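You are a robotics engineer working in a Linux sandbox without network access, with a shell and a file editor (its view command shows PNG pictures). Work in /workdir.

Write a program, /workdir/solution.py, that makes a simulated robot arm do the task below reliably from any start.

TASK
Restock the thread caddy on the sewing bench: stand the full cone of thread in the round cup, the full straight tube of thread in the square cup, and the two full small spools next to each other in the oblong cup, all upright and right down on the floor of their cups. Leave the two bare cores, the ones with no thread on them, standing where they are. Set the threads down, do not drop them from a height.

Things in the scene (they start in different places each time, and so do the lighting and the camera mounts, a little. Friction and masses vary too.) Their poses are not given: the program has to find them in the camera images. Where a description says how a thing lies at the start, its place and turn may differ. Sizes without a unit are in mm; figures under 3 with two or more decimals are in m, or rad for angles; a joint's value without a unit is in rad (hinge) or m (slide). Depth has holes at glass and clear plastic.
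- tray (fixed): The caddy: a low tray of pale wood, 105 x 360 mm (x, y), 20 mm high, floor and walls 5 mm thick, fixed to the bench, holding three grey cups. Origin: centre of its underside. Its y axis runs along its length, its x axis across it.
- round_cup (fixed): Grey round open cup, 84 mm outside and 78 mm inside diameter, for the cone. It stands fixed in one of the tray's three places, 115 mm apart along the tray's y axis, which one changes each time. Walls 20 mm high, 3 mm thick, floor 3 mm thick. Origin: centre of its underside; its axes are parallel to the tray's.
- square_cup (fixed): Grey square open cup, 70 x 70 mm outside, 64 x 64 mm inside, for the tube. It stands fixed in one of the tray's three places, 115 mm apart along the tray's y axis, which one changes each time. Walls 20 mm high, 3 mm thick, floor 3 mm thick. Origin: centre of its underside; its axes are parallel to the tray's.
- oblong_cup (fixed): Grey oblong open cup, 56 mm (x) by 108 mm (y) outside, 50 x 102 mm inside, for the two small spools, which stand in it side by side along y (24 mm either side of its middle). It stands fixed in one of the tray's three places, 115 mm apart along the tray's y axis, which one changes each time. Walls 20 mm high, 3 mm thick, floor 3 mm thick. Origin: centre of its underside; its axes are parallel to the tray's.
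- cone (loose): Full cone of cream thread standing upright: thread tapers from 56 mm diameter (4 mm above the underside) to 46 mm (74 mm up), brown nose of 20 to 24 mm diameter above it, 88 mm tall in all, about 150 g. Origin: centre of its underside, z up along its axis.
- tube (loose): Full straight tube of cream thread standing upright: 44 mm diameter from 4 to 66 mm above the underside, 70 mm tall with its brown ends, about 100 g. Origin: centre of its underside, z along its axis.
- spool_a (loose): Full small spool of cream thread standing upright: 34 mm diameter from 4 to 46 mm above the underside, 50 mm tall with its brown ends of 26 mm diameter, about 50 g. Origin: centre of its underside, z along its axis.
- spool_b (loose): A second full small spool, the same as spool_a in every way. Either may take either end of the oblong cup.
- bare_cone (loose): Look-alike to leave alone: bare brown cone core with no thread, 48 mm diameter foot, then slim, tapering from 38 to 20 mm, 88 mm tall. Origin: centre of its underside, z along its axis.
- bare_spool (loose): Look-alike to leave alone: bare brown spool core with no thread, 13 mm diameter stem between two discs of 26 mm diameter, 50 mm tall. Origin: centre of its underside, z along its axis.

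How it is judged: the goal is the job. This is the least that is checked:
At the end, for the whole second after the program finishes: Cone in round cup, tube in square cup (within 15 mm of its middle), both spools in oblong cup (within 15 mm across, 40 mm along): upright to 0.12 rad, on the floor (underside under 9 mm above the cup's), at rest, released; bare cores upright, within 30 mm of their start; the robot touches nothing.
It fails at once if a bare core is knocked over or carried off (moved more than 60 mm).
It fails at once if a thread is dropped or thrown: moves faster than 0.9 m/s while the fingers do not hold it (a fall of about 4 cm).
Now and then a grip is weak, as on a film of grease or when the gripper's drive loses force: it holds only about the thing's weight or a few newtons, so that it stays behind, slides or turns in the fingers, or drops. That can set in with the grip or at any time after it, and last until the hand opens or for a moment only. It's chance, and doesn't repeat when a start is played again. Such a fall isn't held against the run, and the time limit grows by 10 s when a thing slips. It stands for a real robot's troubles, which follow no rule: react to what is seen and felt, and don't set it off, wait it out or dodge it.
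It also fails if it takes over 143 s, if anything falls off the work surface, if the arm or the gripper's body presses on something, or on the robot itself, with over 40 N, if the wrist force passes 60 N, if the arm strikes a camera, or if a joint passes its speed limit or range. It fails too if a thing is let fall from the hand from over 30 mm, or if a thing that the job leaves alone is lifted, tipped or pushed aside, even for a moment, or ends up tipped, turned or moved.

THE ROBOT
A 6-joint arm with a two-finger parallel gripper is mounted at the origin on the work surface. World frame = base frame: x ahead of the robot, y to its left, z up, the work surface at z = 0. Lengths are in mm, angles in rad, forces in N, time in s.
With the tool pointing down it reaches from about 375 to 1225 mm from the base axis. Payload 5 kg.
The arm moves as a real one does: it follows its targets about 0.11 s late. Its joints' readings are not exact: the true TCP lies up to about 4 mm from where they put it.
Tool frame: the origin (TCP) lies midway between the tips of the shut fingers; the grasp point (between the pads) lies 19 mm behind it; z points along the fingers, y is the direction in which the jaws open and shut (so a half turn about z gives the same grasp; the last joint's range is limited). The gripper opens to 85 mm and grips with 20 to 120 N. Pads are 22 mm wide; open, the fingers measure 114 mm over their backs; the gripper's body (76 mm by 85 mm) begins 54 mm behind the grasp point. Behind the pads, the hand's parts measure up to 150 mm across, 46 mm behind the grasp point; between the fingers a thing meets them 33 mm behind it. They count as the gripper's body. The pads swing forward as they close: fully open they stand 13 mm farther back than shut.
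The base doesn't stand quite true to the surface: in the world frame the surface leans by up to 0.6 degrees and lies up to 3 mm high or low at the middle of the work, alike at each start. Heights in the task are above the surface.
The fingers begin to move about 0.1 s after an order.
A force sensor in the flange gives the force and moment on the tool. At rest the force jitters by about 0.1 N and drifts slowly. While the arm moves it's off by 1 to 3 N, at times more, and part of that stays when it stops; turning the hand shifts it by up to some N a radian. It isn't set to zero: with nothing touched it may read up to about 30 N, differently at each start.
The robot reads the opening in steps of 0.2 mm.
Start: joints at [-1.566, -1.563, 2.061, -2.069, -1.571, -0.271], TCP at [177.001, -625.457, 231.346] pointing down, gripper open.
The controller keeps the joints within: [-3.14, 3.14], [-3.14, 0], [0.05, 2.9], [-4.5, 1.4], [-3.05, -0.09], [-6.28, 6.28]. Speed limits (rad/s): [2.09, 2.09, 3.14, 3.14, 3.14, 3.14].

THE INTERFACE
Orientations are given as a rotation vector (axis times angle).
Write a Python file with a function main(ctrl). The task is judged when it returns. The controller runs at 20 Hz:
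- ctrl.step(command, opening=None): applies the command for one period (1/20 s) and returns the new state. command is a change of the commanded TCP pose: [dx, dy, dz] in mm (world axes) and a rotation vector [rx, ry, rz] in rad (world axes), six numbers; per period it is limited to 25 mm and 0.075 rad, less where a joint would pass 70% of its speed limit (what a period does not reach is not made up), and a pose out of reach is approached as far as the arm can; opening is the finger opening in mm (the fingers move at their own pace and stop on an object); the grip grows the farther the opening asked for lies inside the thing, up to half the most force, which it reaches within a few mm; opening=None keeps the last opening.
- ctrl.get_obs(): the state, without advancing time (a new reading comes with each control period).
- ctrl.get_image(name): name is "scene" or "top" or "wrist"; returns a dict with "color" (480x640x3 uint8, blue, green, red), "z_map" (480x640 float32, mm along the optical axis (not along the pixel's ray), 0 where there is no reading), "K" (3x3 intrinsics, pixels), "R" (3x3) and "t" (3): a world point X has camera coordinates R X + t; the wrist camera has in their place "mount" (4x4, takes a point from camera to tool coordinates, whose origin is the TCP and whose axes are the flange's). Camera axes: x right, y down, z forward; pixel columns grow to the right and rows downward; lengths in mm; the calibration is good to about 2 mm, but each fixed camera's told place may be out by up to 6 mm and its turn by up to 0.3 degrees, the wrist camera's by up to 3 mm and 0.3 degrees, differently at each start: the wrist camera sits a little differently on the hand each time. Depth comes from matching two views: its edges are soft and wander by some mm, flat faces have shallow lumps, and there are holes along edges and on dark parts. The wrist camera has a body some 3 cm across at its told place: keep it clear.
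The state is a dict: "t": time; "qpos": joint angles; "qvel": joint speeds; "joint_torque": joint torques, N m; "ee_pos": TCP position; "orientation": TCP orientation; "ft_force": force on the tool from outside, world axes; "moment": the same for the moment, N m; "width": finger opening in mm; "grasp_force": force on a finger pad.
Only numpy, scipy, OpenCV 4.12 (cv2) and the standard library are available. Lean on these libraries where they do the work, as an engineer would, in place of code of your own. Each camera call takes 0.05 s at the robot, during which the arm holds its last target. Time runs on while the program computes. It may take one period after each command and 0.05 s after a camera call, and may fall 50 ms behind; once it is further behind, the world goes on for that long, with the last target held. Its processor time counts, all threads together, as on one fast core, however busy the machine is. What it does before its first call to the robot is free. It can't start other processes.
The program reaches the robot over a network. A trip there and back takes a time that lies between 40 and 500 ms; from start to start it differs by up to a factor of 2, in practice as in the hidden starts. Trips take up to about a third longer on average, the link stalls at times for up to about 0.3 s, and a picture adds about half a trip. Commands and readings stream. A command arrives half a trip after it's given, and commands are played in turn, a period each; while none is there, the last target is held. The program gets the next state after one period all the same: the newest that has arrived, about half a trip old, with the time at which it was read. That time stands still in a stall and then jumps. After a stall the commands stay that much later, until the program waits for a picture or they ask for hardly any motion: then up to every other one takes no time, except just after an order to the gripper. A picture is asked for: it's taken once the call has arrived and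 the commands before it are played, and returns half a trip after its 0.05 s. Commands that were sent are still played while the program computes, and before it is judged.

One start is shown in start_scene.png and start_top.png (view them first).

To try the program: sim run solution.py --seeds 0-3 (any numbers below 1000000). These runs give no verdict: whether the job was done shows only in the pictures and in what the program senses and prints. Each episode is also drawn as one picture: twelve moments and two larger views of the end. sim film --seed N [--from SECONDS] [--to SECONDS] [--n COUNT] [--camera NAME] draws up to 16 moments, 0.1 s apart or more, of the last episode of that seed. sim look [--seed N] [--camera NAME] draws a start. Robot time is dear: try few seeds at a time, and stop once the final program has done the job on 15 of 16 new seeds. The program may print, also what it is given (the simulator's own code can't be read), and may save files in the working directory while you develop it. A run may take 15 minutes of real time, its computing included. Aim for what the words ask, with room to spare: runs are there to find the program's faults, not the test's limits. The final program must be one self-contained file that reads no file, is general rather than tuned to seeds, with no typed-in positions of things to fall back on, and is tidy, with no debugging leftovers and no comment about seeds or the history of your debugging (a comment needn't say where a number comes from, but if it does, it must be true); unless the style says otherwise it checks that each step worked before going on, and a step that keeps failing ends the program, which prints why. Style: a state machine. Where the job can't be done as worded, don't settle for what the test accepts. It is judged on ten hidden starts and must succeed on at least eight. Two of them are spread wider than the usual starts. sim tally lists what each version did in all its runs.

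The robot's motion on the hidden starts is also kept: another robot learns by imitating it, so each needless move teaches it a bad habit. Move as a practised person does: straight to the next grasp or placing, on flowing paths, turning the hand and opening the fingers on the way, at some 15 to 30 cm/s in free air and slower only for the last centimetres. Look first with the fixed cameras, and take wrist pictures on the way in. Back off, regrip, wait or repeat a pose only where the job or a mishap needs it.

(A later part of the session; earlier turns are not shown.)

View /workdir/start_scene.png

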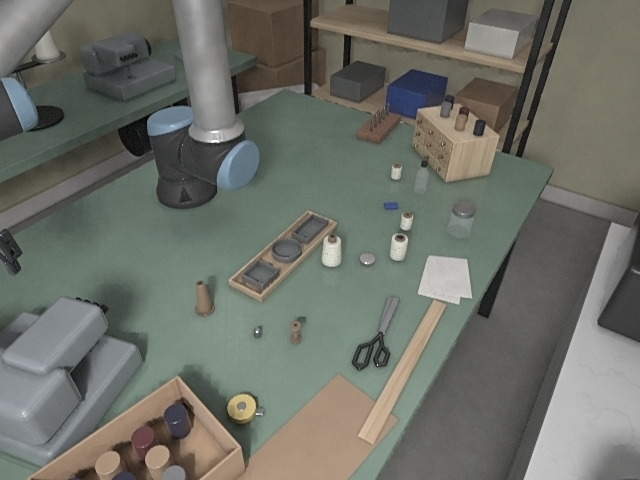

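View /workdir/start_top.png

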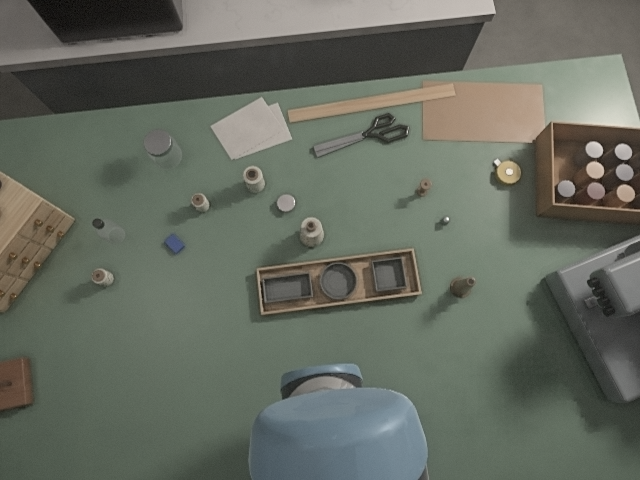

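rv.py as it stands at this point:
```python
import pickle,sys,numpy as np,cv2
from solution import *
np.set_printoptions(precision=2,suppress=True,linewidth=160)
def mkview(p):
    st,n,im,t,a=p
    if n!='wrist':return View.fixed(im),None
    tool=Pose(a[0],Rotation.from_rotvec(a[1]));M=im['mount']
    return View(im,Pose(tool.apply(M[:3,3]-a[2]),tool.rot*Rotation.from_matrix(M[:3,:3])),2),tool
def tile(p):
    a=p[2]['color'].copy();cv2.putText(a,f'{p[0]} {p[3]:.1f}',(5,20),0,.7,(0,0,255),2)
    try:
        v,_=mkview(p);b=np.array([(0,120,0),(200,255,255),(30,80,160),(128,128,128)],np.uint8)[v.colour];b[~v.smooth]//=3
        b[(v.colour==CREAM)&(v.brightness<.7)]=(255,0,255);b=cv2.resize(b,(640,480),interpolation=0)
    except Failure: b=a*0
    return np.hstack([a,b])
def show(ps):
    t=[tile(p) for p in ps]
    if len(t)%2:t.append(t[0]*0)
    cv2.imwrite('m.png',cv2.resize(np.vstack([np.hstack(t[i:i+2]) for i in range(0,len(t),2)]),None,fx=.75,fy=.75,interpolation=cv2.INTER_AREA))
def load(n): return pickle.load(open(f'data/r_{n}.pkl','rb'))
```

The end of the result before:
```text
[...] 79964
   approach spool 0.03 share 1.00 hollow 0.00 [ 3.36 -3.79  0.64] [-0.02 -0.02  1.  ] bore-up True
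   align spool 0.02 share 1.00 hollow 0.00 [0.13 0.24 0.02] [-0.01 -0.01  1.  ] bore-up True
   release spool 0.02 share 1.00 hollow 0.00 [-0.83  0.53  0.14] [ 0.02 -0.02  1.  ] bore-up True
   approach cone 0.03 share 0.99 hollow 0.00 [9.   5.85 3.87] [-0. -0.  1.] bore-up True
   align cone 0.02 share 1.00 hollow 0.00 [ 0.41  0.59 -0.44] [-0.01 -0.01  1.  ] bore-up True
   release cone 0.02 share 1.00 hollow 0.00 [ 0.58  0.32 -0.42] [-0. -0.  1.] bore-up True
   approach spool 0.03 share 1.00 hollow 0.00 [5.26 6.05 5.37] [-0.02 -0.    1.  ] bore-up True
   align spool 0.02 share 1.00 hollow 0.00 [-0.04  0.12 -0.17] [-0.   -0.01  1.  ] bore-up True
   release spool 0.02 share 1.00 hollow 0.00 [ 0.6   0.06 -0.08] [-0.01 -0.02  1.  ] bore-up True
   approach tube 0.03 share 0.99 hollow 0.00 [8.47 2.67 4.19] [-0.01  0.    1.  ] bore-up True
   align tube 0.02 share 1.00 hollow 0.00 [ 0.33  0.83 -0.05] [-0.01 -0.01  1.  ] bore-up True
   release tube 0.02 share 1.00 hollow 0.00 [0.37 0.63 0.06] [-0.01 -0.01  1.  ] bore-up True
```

```bash
cd /workdir; python3 - <<'E'
from rv import *
a=[p for p in load(67312)[1] if p[1]=='wrist']
show([a[1],a[2],a[3],a[11]])
for p in a[1:3]:
    v,_=mkview(p);print(np.percentile(v.redness[v.loose&(v.colour==BROWN)&(v.height>35)],[5,25,50,75,95]))
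log=load(67312)[0]
for l in log:
    if 25.8<l[3]['t']<27.5:print(l[0],round(l[3]['t'],2),l[3]['ee_pos'],round(l[3]['width'],1),round(l[3]['grasp_force'],1),l[3]['ft_force'])
log=load(37815)[0]
print([(round(l[3]['t'],1),round(l[3]['width'],1),round(l[3]['grasp_force'],1)) for l in log if 26<l[3]['t']<33.5][::4])
E
```

View /workdir/m.png

```text
[0.24 0.28 0.29 0.3  0.3 ]
[0.22 0.28 0.29 0.29 0.3 ]
grip 25.83 [491.22 301.32  26.91] 50.2 0.0 [-14.43  -0.43  -4.03]
grip 25.89 [491.26 301.34  26.86] 41.5 0.0 [-14.26  -0.41  -3.54]
grip 25.94 [491.28 301.35  26.86] 34.0 0.3 [-15.41  -0.13  -3.15]
grip 25.98 [491.62 301.44  27.15] 32.0 59.5 [-16.41  -0.71   3.16]
carry 26.04 [491.6  301.44  27.14] 32.0 59.3 [-15.05  -0.44   1.58]
carry 26.09 [491.6  301.44  27.14] 32.0 59.3 [-15.05  -0.41   1.29]
carry 26.14 [491.59 301.44  27.14] 32.0 59.5 [-13.61   0.15  -1.38]
carry 26.18 [491.56 301.42  27.17] 32.0 59.3 [-13.78  -0.29  -2.94]
carry 26.24 [491.3  301.34  27.42] 33.3 9.6 [-14.48  -0.27  -4.98]
carry 26.28 [491.23 301.23  28.2 ] 33.5 3.0 [-14.52  -0.15  -5.77]
carry 26.33 [491.16 301.    30.13] 33.5 1.5 [-15.99  -0.08  -6.32]
carry 26.39 [491.11 300.19  34.17] 33.5 1.3 [-15.57   0.3   -6.27]
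carry 26.44 [491.11 298.62  39.33] 33.5 1.0 [-15.46   0.33  -5.35]
carry 26.48 [491.16 296.44  44.8 ] 33.5 0.5 [-16.24   0.71  -5.49]
carry 26.53 [491.3  292.69  52.37] 30.4 0.0 [-14.61   0.34  -4.8 ]
carry 26.58 [491.45 287.78  60.34] 27.1 0.0 [-14.22   0.69  -5.14]
carry 26.64 [491.59 280.04  70.4 ] 27.1 0.0 [-14.41   0.43  -4.84]
carry 26.69 [491.75 271.94  79.33] 27.1 0.0 [-13.12  -0.11  -4.16]
carry 26.73 [491.88 264.44  86.7 ] 27.1 0.0 [-14.84  -0.26  -4.13]
carry 26.79 [492.06 254.12  96.21] 27.1 0.0 [-14.43  -1.04  -3.5 ]
carry 26.83 [492.16 247.81 101.87] 27.1 0.0 [-14.13  -1.65  -3.19]
carry 26.89 [492.24 241.29 107.63] 27.1 0.0 [-15.52  -0.81  -2.86]
carry 26.94 [492.25 237.97 110.52] 27.1 0.0 [-15.18  -1.24  -3.83]
carry 26.99 [492.2  236.32 111.9 ] 27.1 0.0 [-14.81  -0.55  -3.74]
carry 27.03 [492.12 235.7  112.35] 27.1 0.0 [-14.83  -0.14  -4.16]
carry 27.09 [492.01 235.35 112.59] 27.1 0.0 [-14.74  -0.12  -4.01]
carry 27.13 [491.94 235.26 112.76] 31.7 0.0 [-14.66   0.35  -4.54]
carry 27.18 [491.87 235.21 113.25] 39.1 0.0 [-14.57   0.36  -4.37]
carry 27.24 [491.81 235.2  114.49] 47.7 0.0 [-14.93  -0.2   -4.62]
carry 27.28 [491.8  235.19 115.9 ] 53.9 0.0 [-15.14  -0.05  -4.7 ]
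carry 27.33 [491.8  235.2  118.11] 61.3 0.0 [-14.14  -0.01  -4.97]
carry 27.39 [491.84 235.2  121.12] 69.5 0.0 [-14.71  -0.3   -4.52]
carry 27.44 [491.89 235.22 123.74] 76.4 0.0 [-15.13  -0.58  -5.08]
carry 27.49 [491.94 235.23 126.06] 82.8 0.0 [-14.77  -0.85  -4.47]
[(26.0, 55.9, 0.0), (26.4, 55.9, 0.0), (26.6, 55.9, 0.0), (26.8, 55.9, 0.0), (27.0, 55.9, 0.0), (27.2, 46.4, 0.0), (27.4, 31.7, 59.7), (27.6, 33.1, 14.5), (27.8, 33.3, 6.9), (28.0, 33.3, 6.9), (28.2, 33.3, 6.9), (28.4, 33.3, 6.9), (28.6, 33.3, 6.9), (28.8, 33.3, 6.9), (29.0, 33.3, 6.9), (29.2, 33.3, 6.9), (29.4, 33.3, 6.9), (29.8, 33.3, 6.9), (30.0, 33.3, 6.9), (30.2, 33.3, 6.9), (30.4, 33.3, 6.9), (30.6, 33.3, 6.9), (30.8, 33.3, 6.9), (31.0, 33.3, 6.9), (31.2, 33.3, 7.1), (31.4, 33.3, 6.9), (31.6, 33.3, 6.9), (31.8, 33.3, 6.9), (32.0, 33.3, 6.9), (32.2, 33.3, 6.9), (32.4, 33.3, 6.9), (32.6, 33.3, 6.9), (32.8, 33.3, 6.9), (33.0, 33.3, 6.9), (33.2, 33.3, 6.9), (33.4, 49.1, 0.0)]
```

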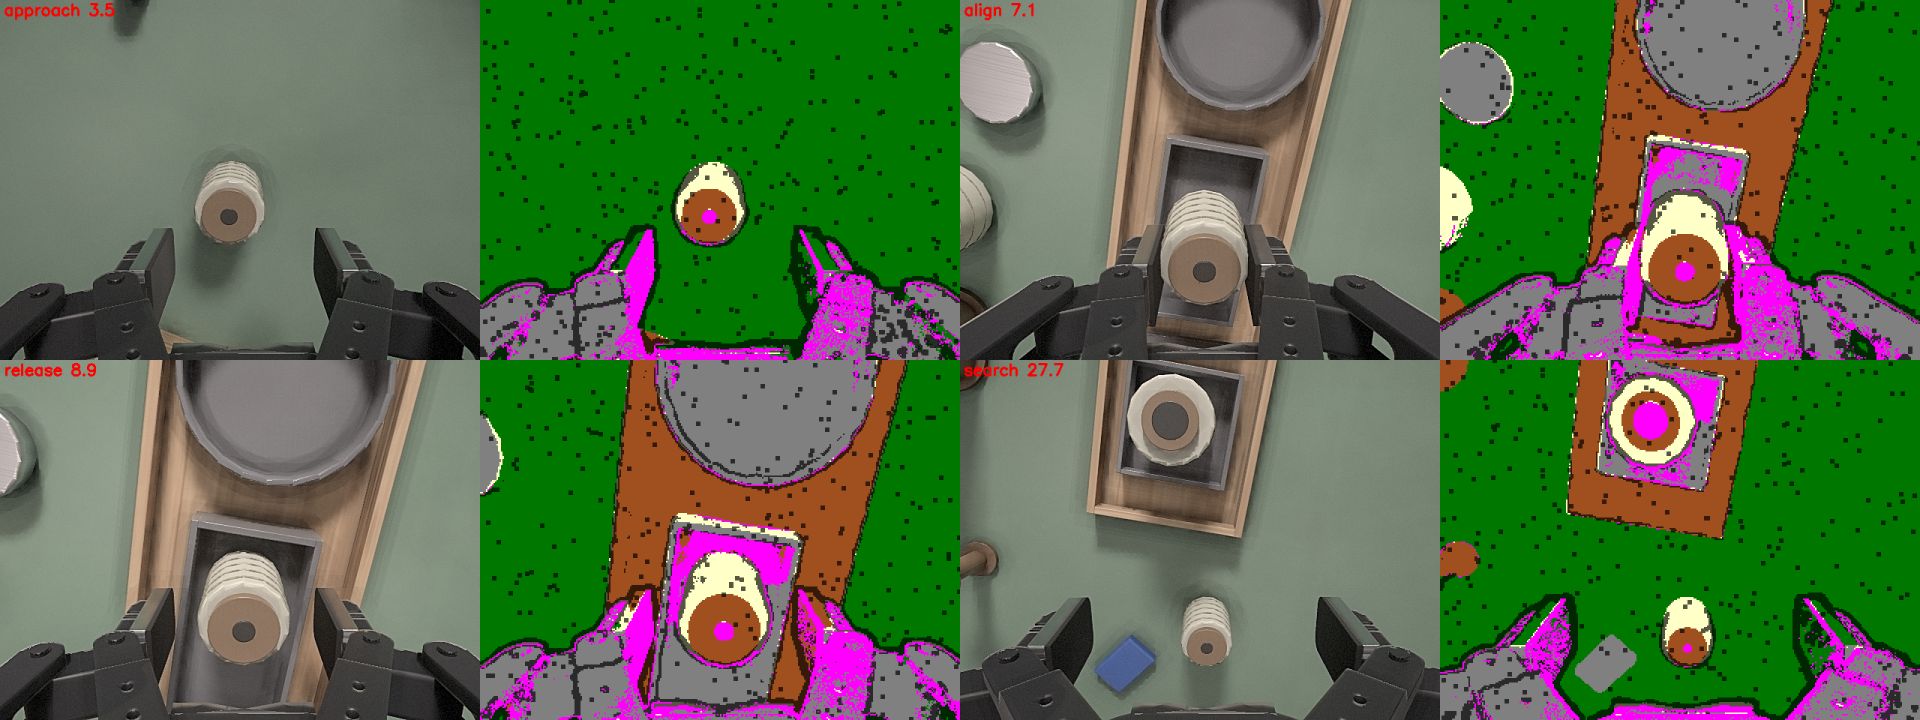

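```bash
cd /workdir; python3 - <<'E'
from rv import *
import types
log,pics=load(67312);a=[p for p in pics if p[1]=='wrist'];t=[]
for p in (a[1],a[2],a[11],a[12]):
    v,tool=mkview(p)
    g=Thread(SPOOL,{id(a[2]):tool.pos-26*UP,id(a[11]):np.array([491,301,0.])}.get(id(p),np.r_[tool.pos[:2],0]),UP)
    v.hide(lambda P:tool.inverse().apply(P)[:,2]<-65)
    r=fit_thread(v,[g],[])
    if r is None:r=g
    d=r.distance(v.points.reshape(-1,3).astype(float)).reshape(v.valid.shape)
    c=v.project(r.centre[None])[0].astype(int);sl=np.s_[c[1]-45:c[1]+45,c[0]-45:c[0]+45]
    f=lambda x:cv2.resize(cv2.applyColorMap(np.clip(x[sl],0,255).astype(np.uint8),cv2.COLORMAP_TURBO),(450,450),interpolation=0)
    t.append(np.vstack([f(128+d*25),f((v.points[...,2]-r.base[2]-30)*10),cv2.resize(p[2]['color'][::2,::2][sl],(450,450))]))
cv2.imwrite('m.png',np.hstack(t))
E
```

View /workdir/m.png

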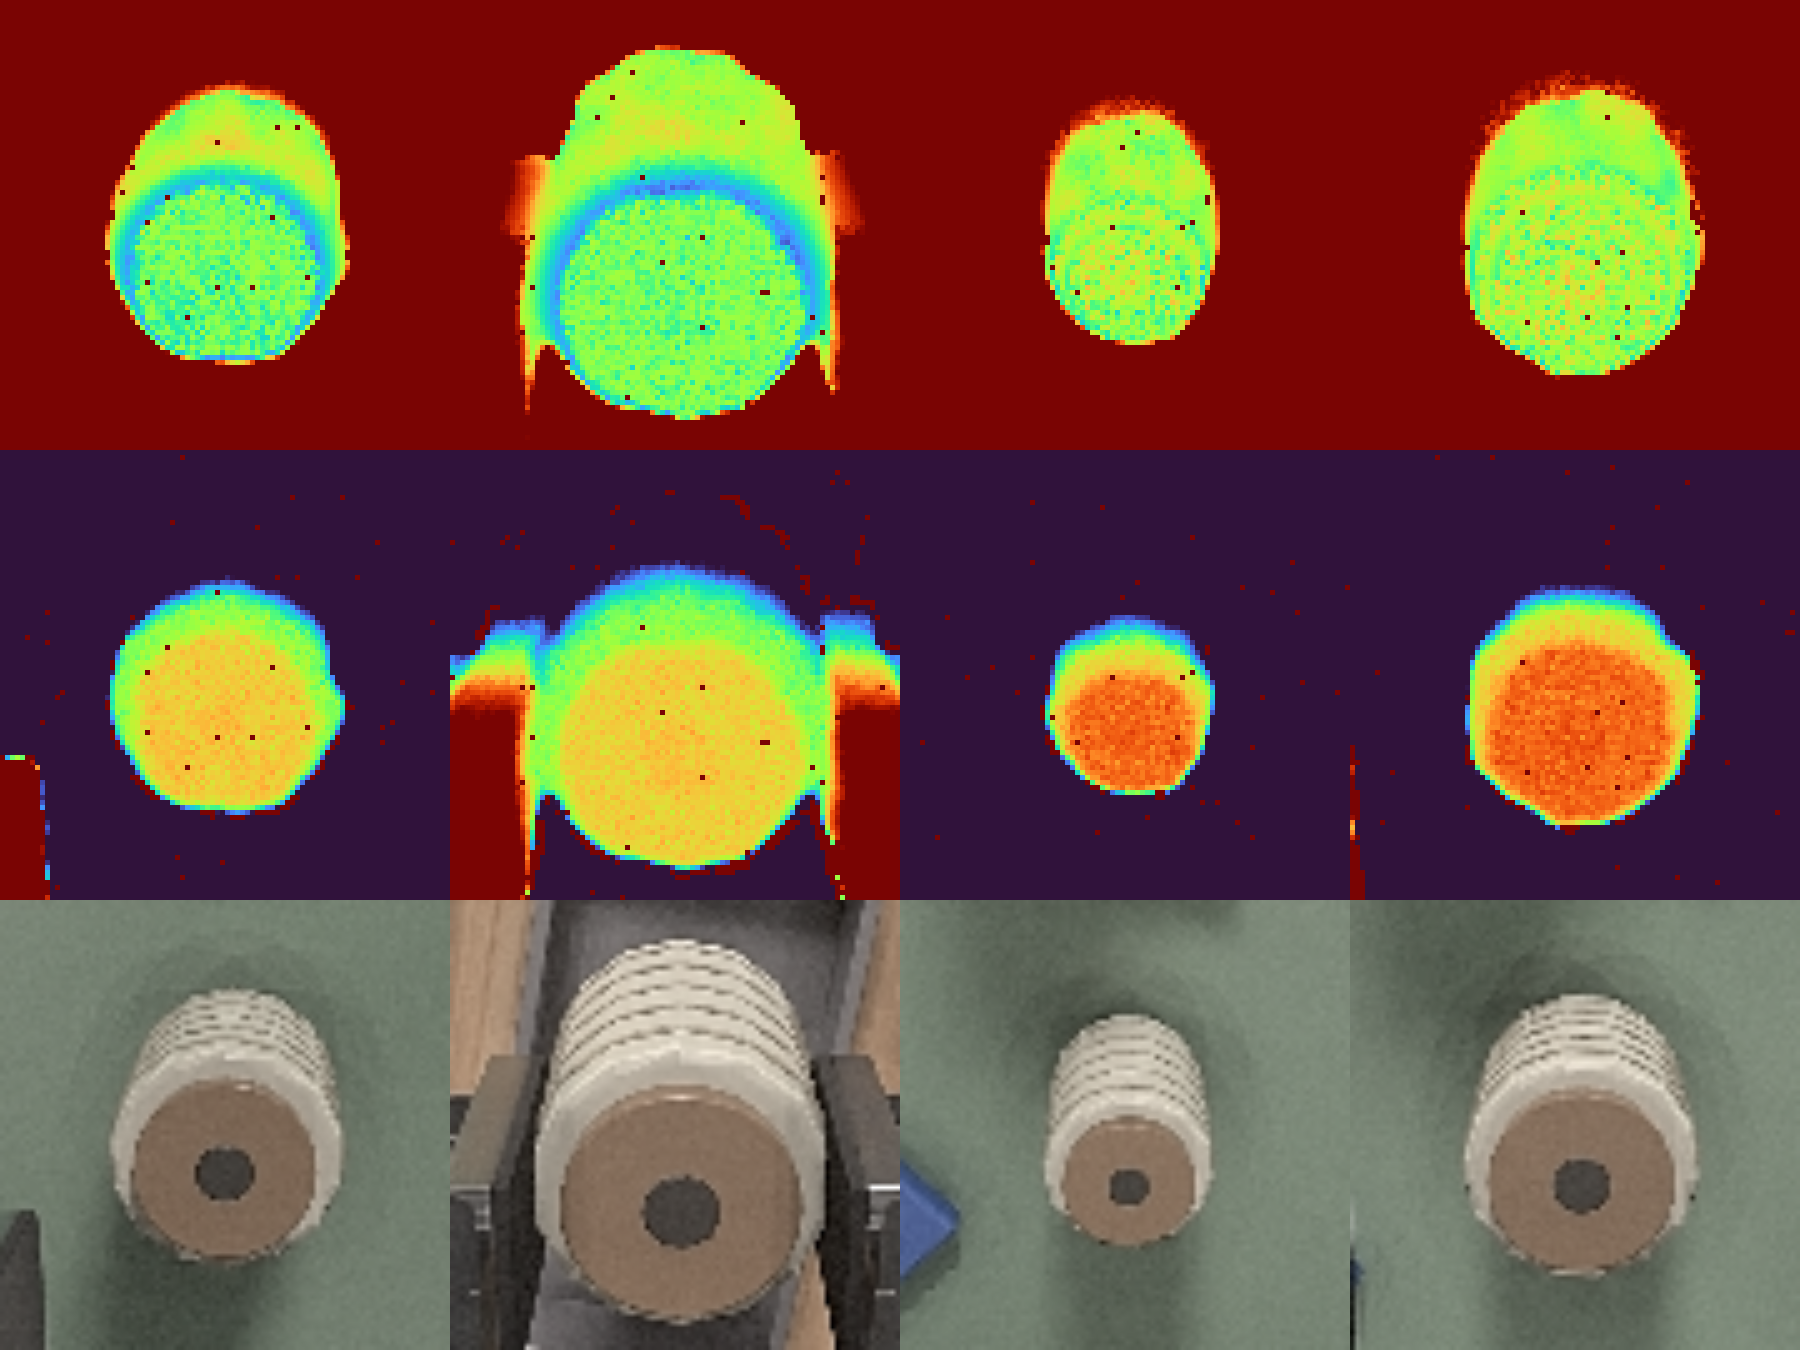

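```bash
cd /workdir; python3 - <<'E'
from rv import *
log,pics=load(67312);a=[p for p in pics if p[1]=='wrist'];t=[]
for p in (a[1],a[2],a[3],a[12]):
    v,tool=mkview(p)
    m=v.loose&(v.colour==BROWN)&(v.height>35)&(np.linalg.norm(v.points[...,:2]-tool.pos[:2],axis=2)<25)
    print(p[0],tool.pos,'top z',np.median(v.points[m][:,2]),'height',np.median(v.height[m]),'bench',v.bench_z(tool.pos))
for l in log:
    if 7.6<l[3]['t']<8.6:print(l[0],round(l[3]['t'],2),l[3]['ee_pos'],l[3]['ft_force'])
E
```

```text
approach [ 449.22 -238.15   72.15] top z 46.36924 height 50.00288347546106 bench -3.6569380263239424
align [486.75  25.69  82.52] top z 102.55131 height 103.9645772120865 bench -1.4128673754346104
release [484.76  23.67  36.48] top z 56.699337 height 57.953820464487364 bench -1.2431521954658895
approach [490.38 301.3   73.73] top z 50.82368 height 50.121135211883534 bench 0.7105585190004184
set_down 7.62 [485.08  23.84  60.32] [-14.25  -0.32  -4.43]
set_down 7.68 [484.88  23.73  53.42] [-14.32  -0.58  -4.62]
set_down 7.73 [484.81  23.68  48.14] [-14.5   -0.65  -5.13]
set_down 7.78 [484.64  23.71  43.79] [-14.24  -0.7   -5.51]
set_down 7.83 [484.54  23.72  40.7 ] [-13.98  -0.23  -5.67]
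set_down 7.88 [484.53  23.72  39.12] [-13.76  -0.09  -5.29]
set_down 7.92 [484.54  23.72  38.01] [-14.55   0.28  -5.05]
set_down 7.98 [484.59  23.71  37.49] [-14.52   0.36  -4.78]
set_down 8.03 [484.63  23.7   37.37] [-14.52   0.18  -4.65]
set_down 8.08 [484.68  23.69  37.31] [-14.45   0.1   -4.73]
set_down 8.12 [484.7   23.69  37.25] [-14.51  -0.05  -4.59]
set_down 8.18 [484.72  23.68  37.03] [-14.34   0.    -4.84]
set_down 8.23 [484.72  23.68  36.79] [-14.09   0.3   -4.8 ]
set_down 8.28 [484.71  23.68  36.62] [-15.43  -0.19  -1.54]
set_down 8.32 [484.78  23.64  36.58] [-16.52   0.67   1.4 ]
set_down 8.38 [484.9   23.61  36.52] [-18.38   0.9    7.35]
release 8.43 [485.02  23.57  36.48] [-20.34   1.49  12.5 ]
release 8.47 [485.17  23.52  36.46] [-20.85   1.73  14.91]
release 8.53 [485.14  23.55  36.56] [-15.37   0.44   1.38]
release 8.57 [485.08  23.58  36.61] [-13.85  -0.08  -2.94]
```

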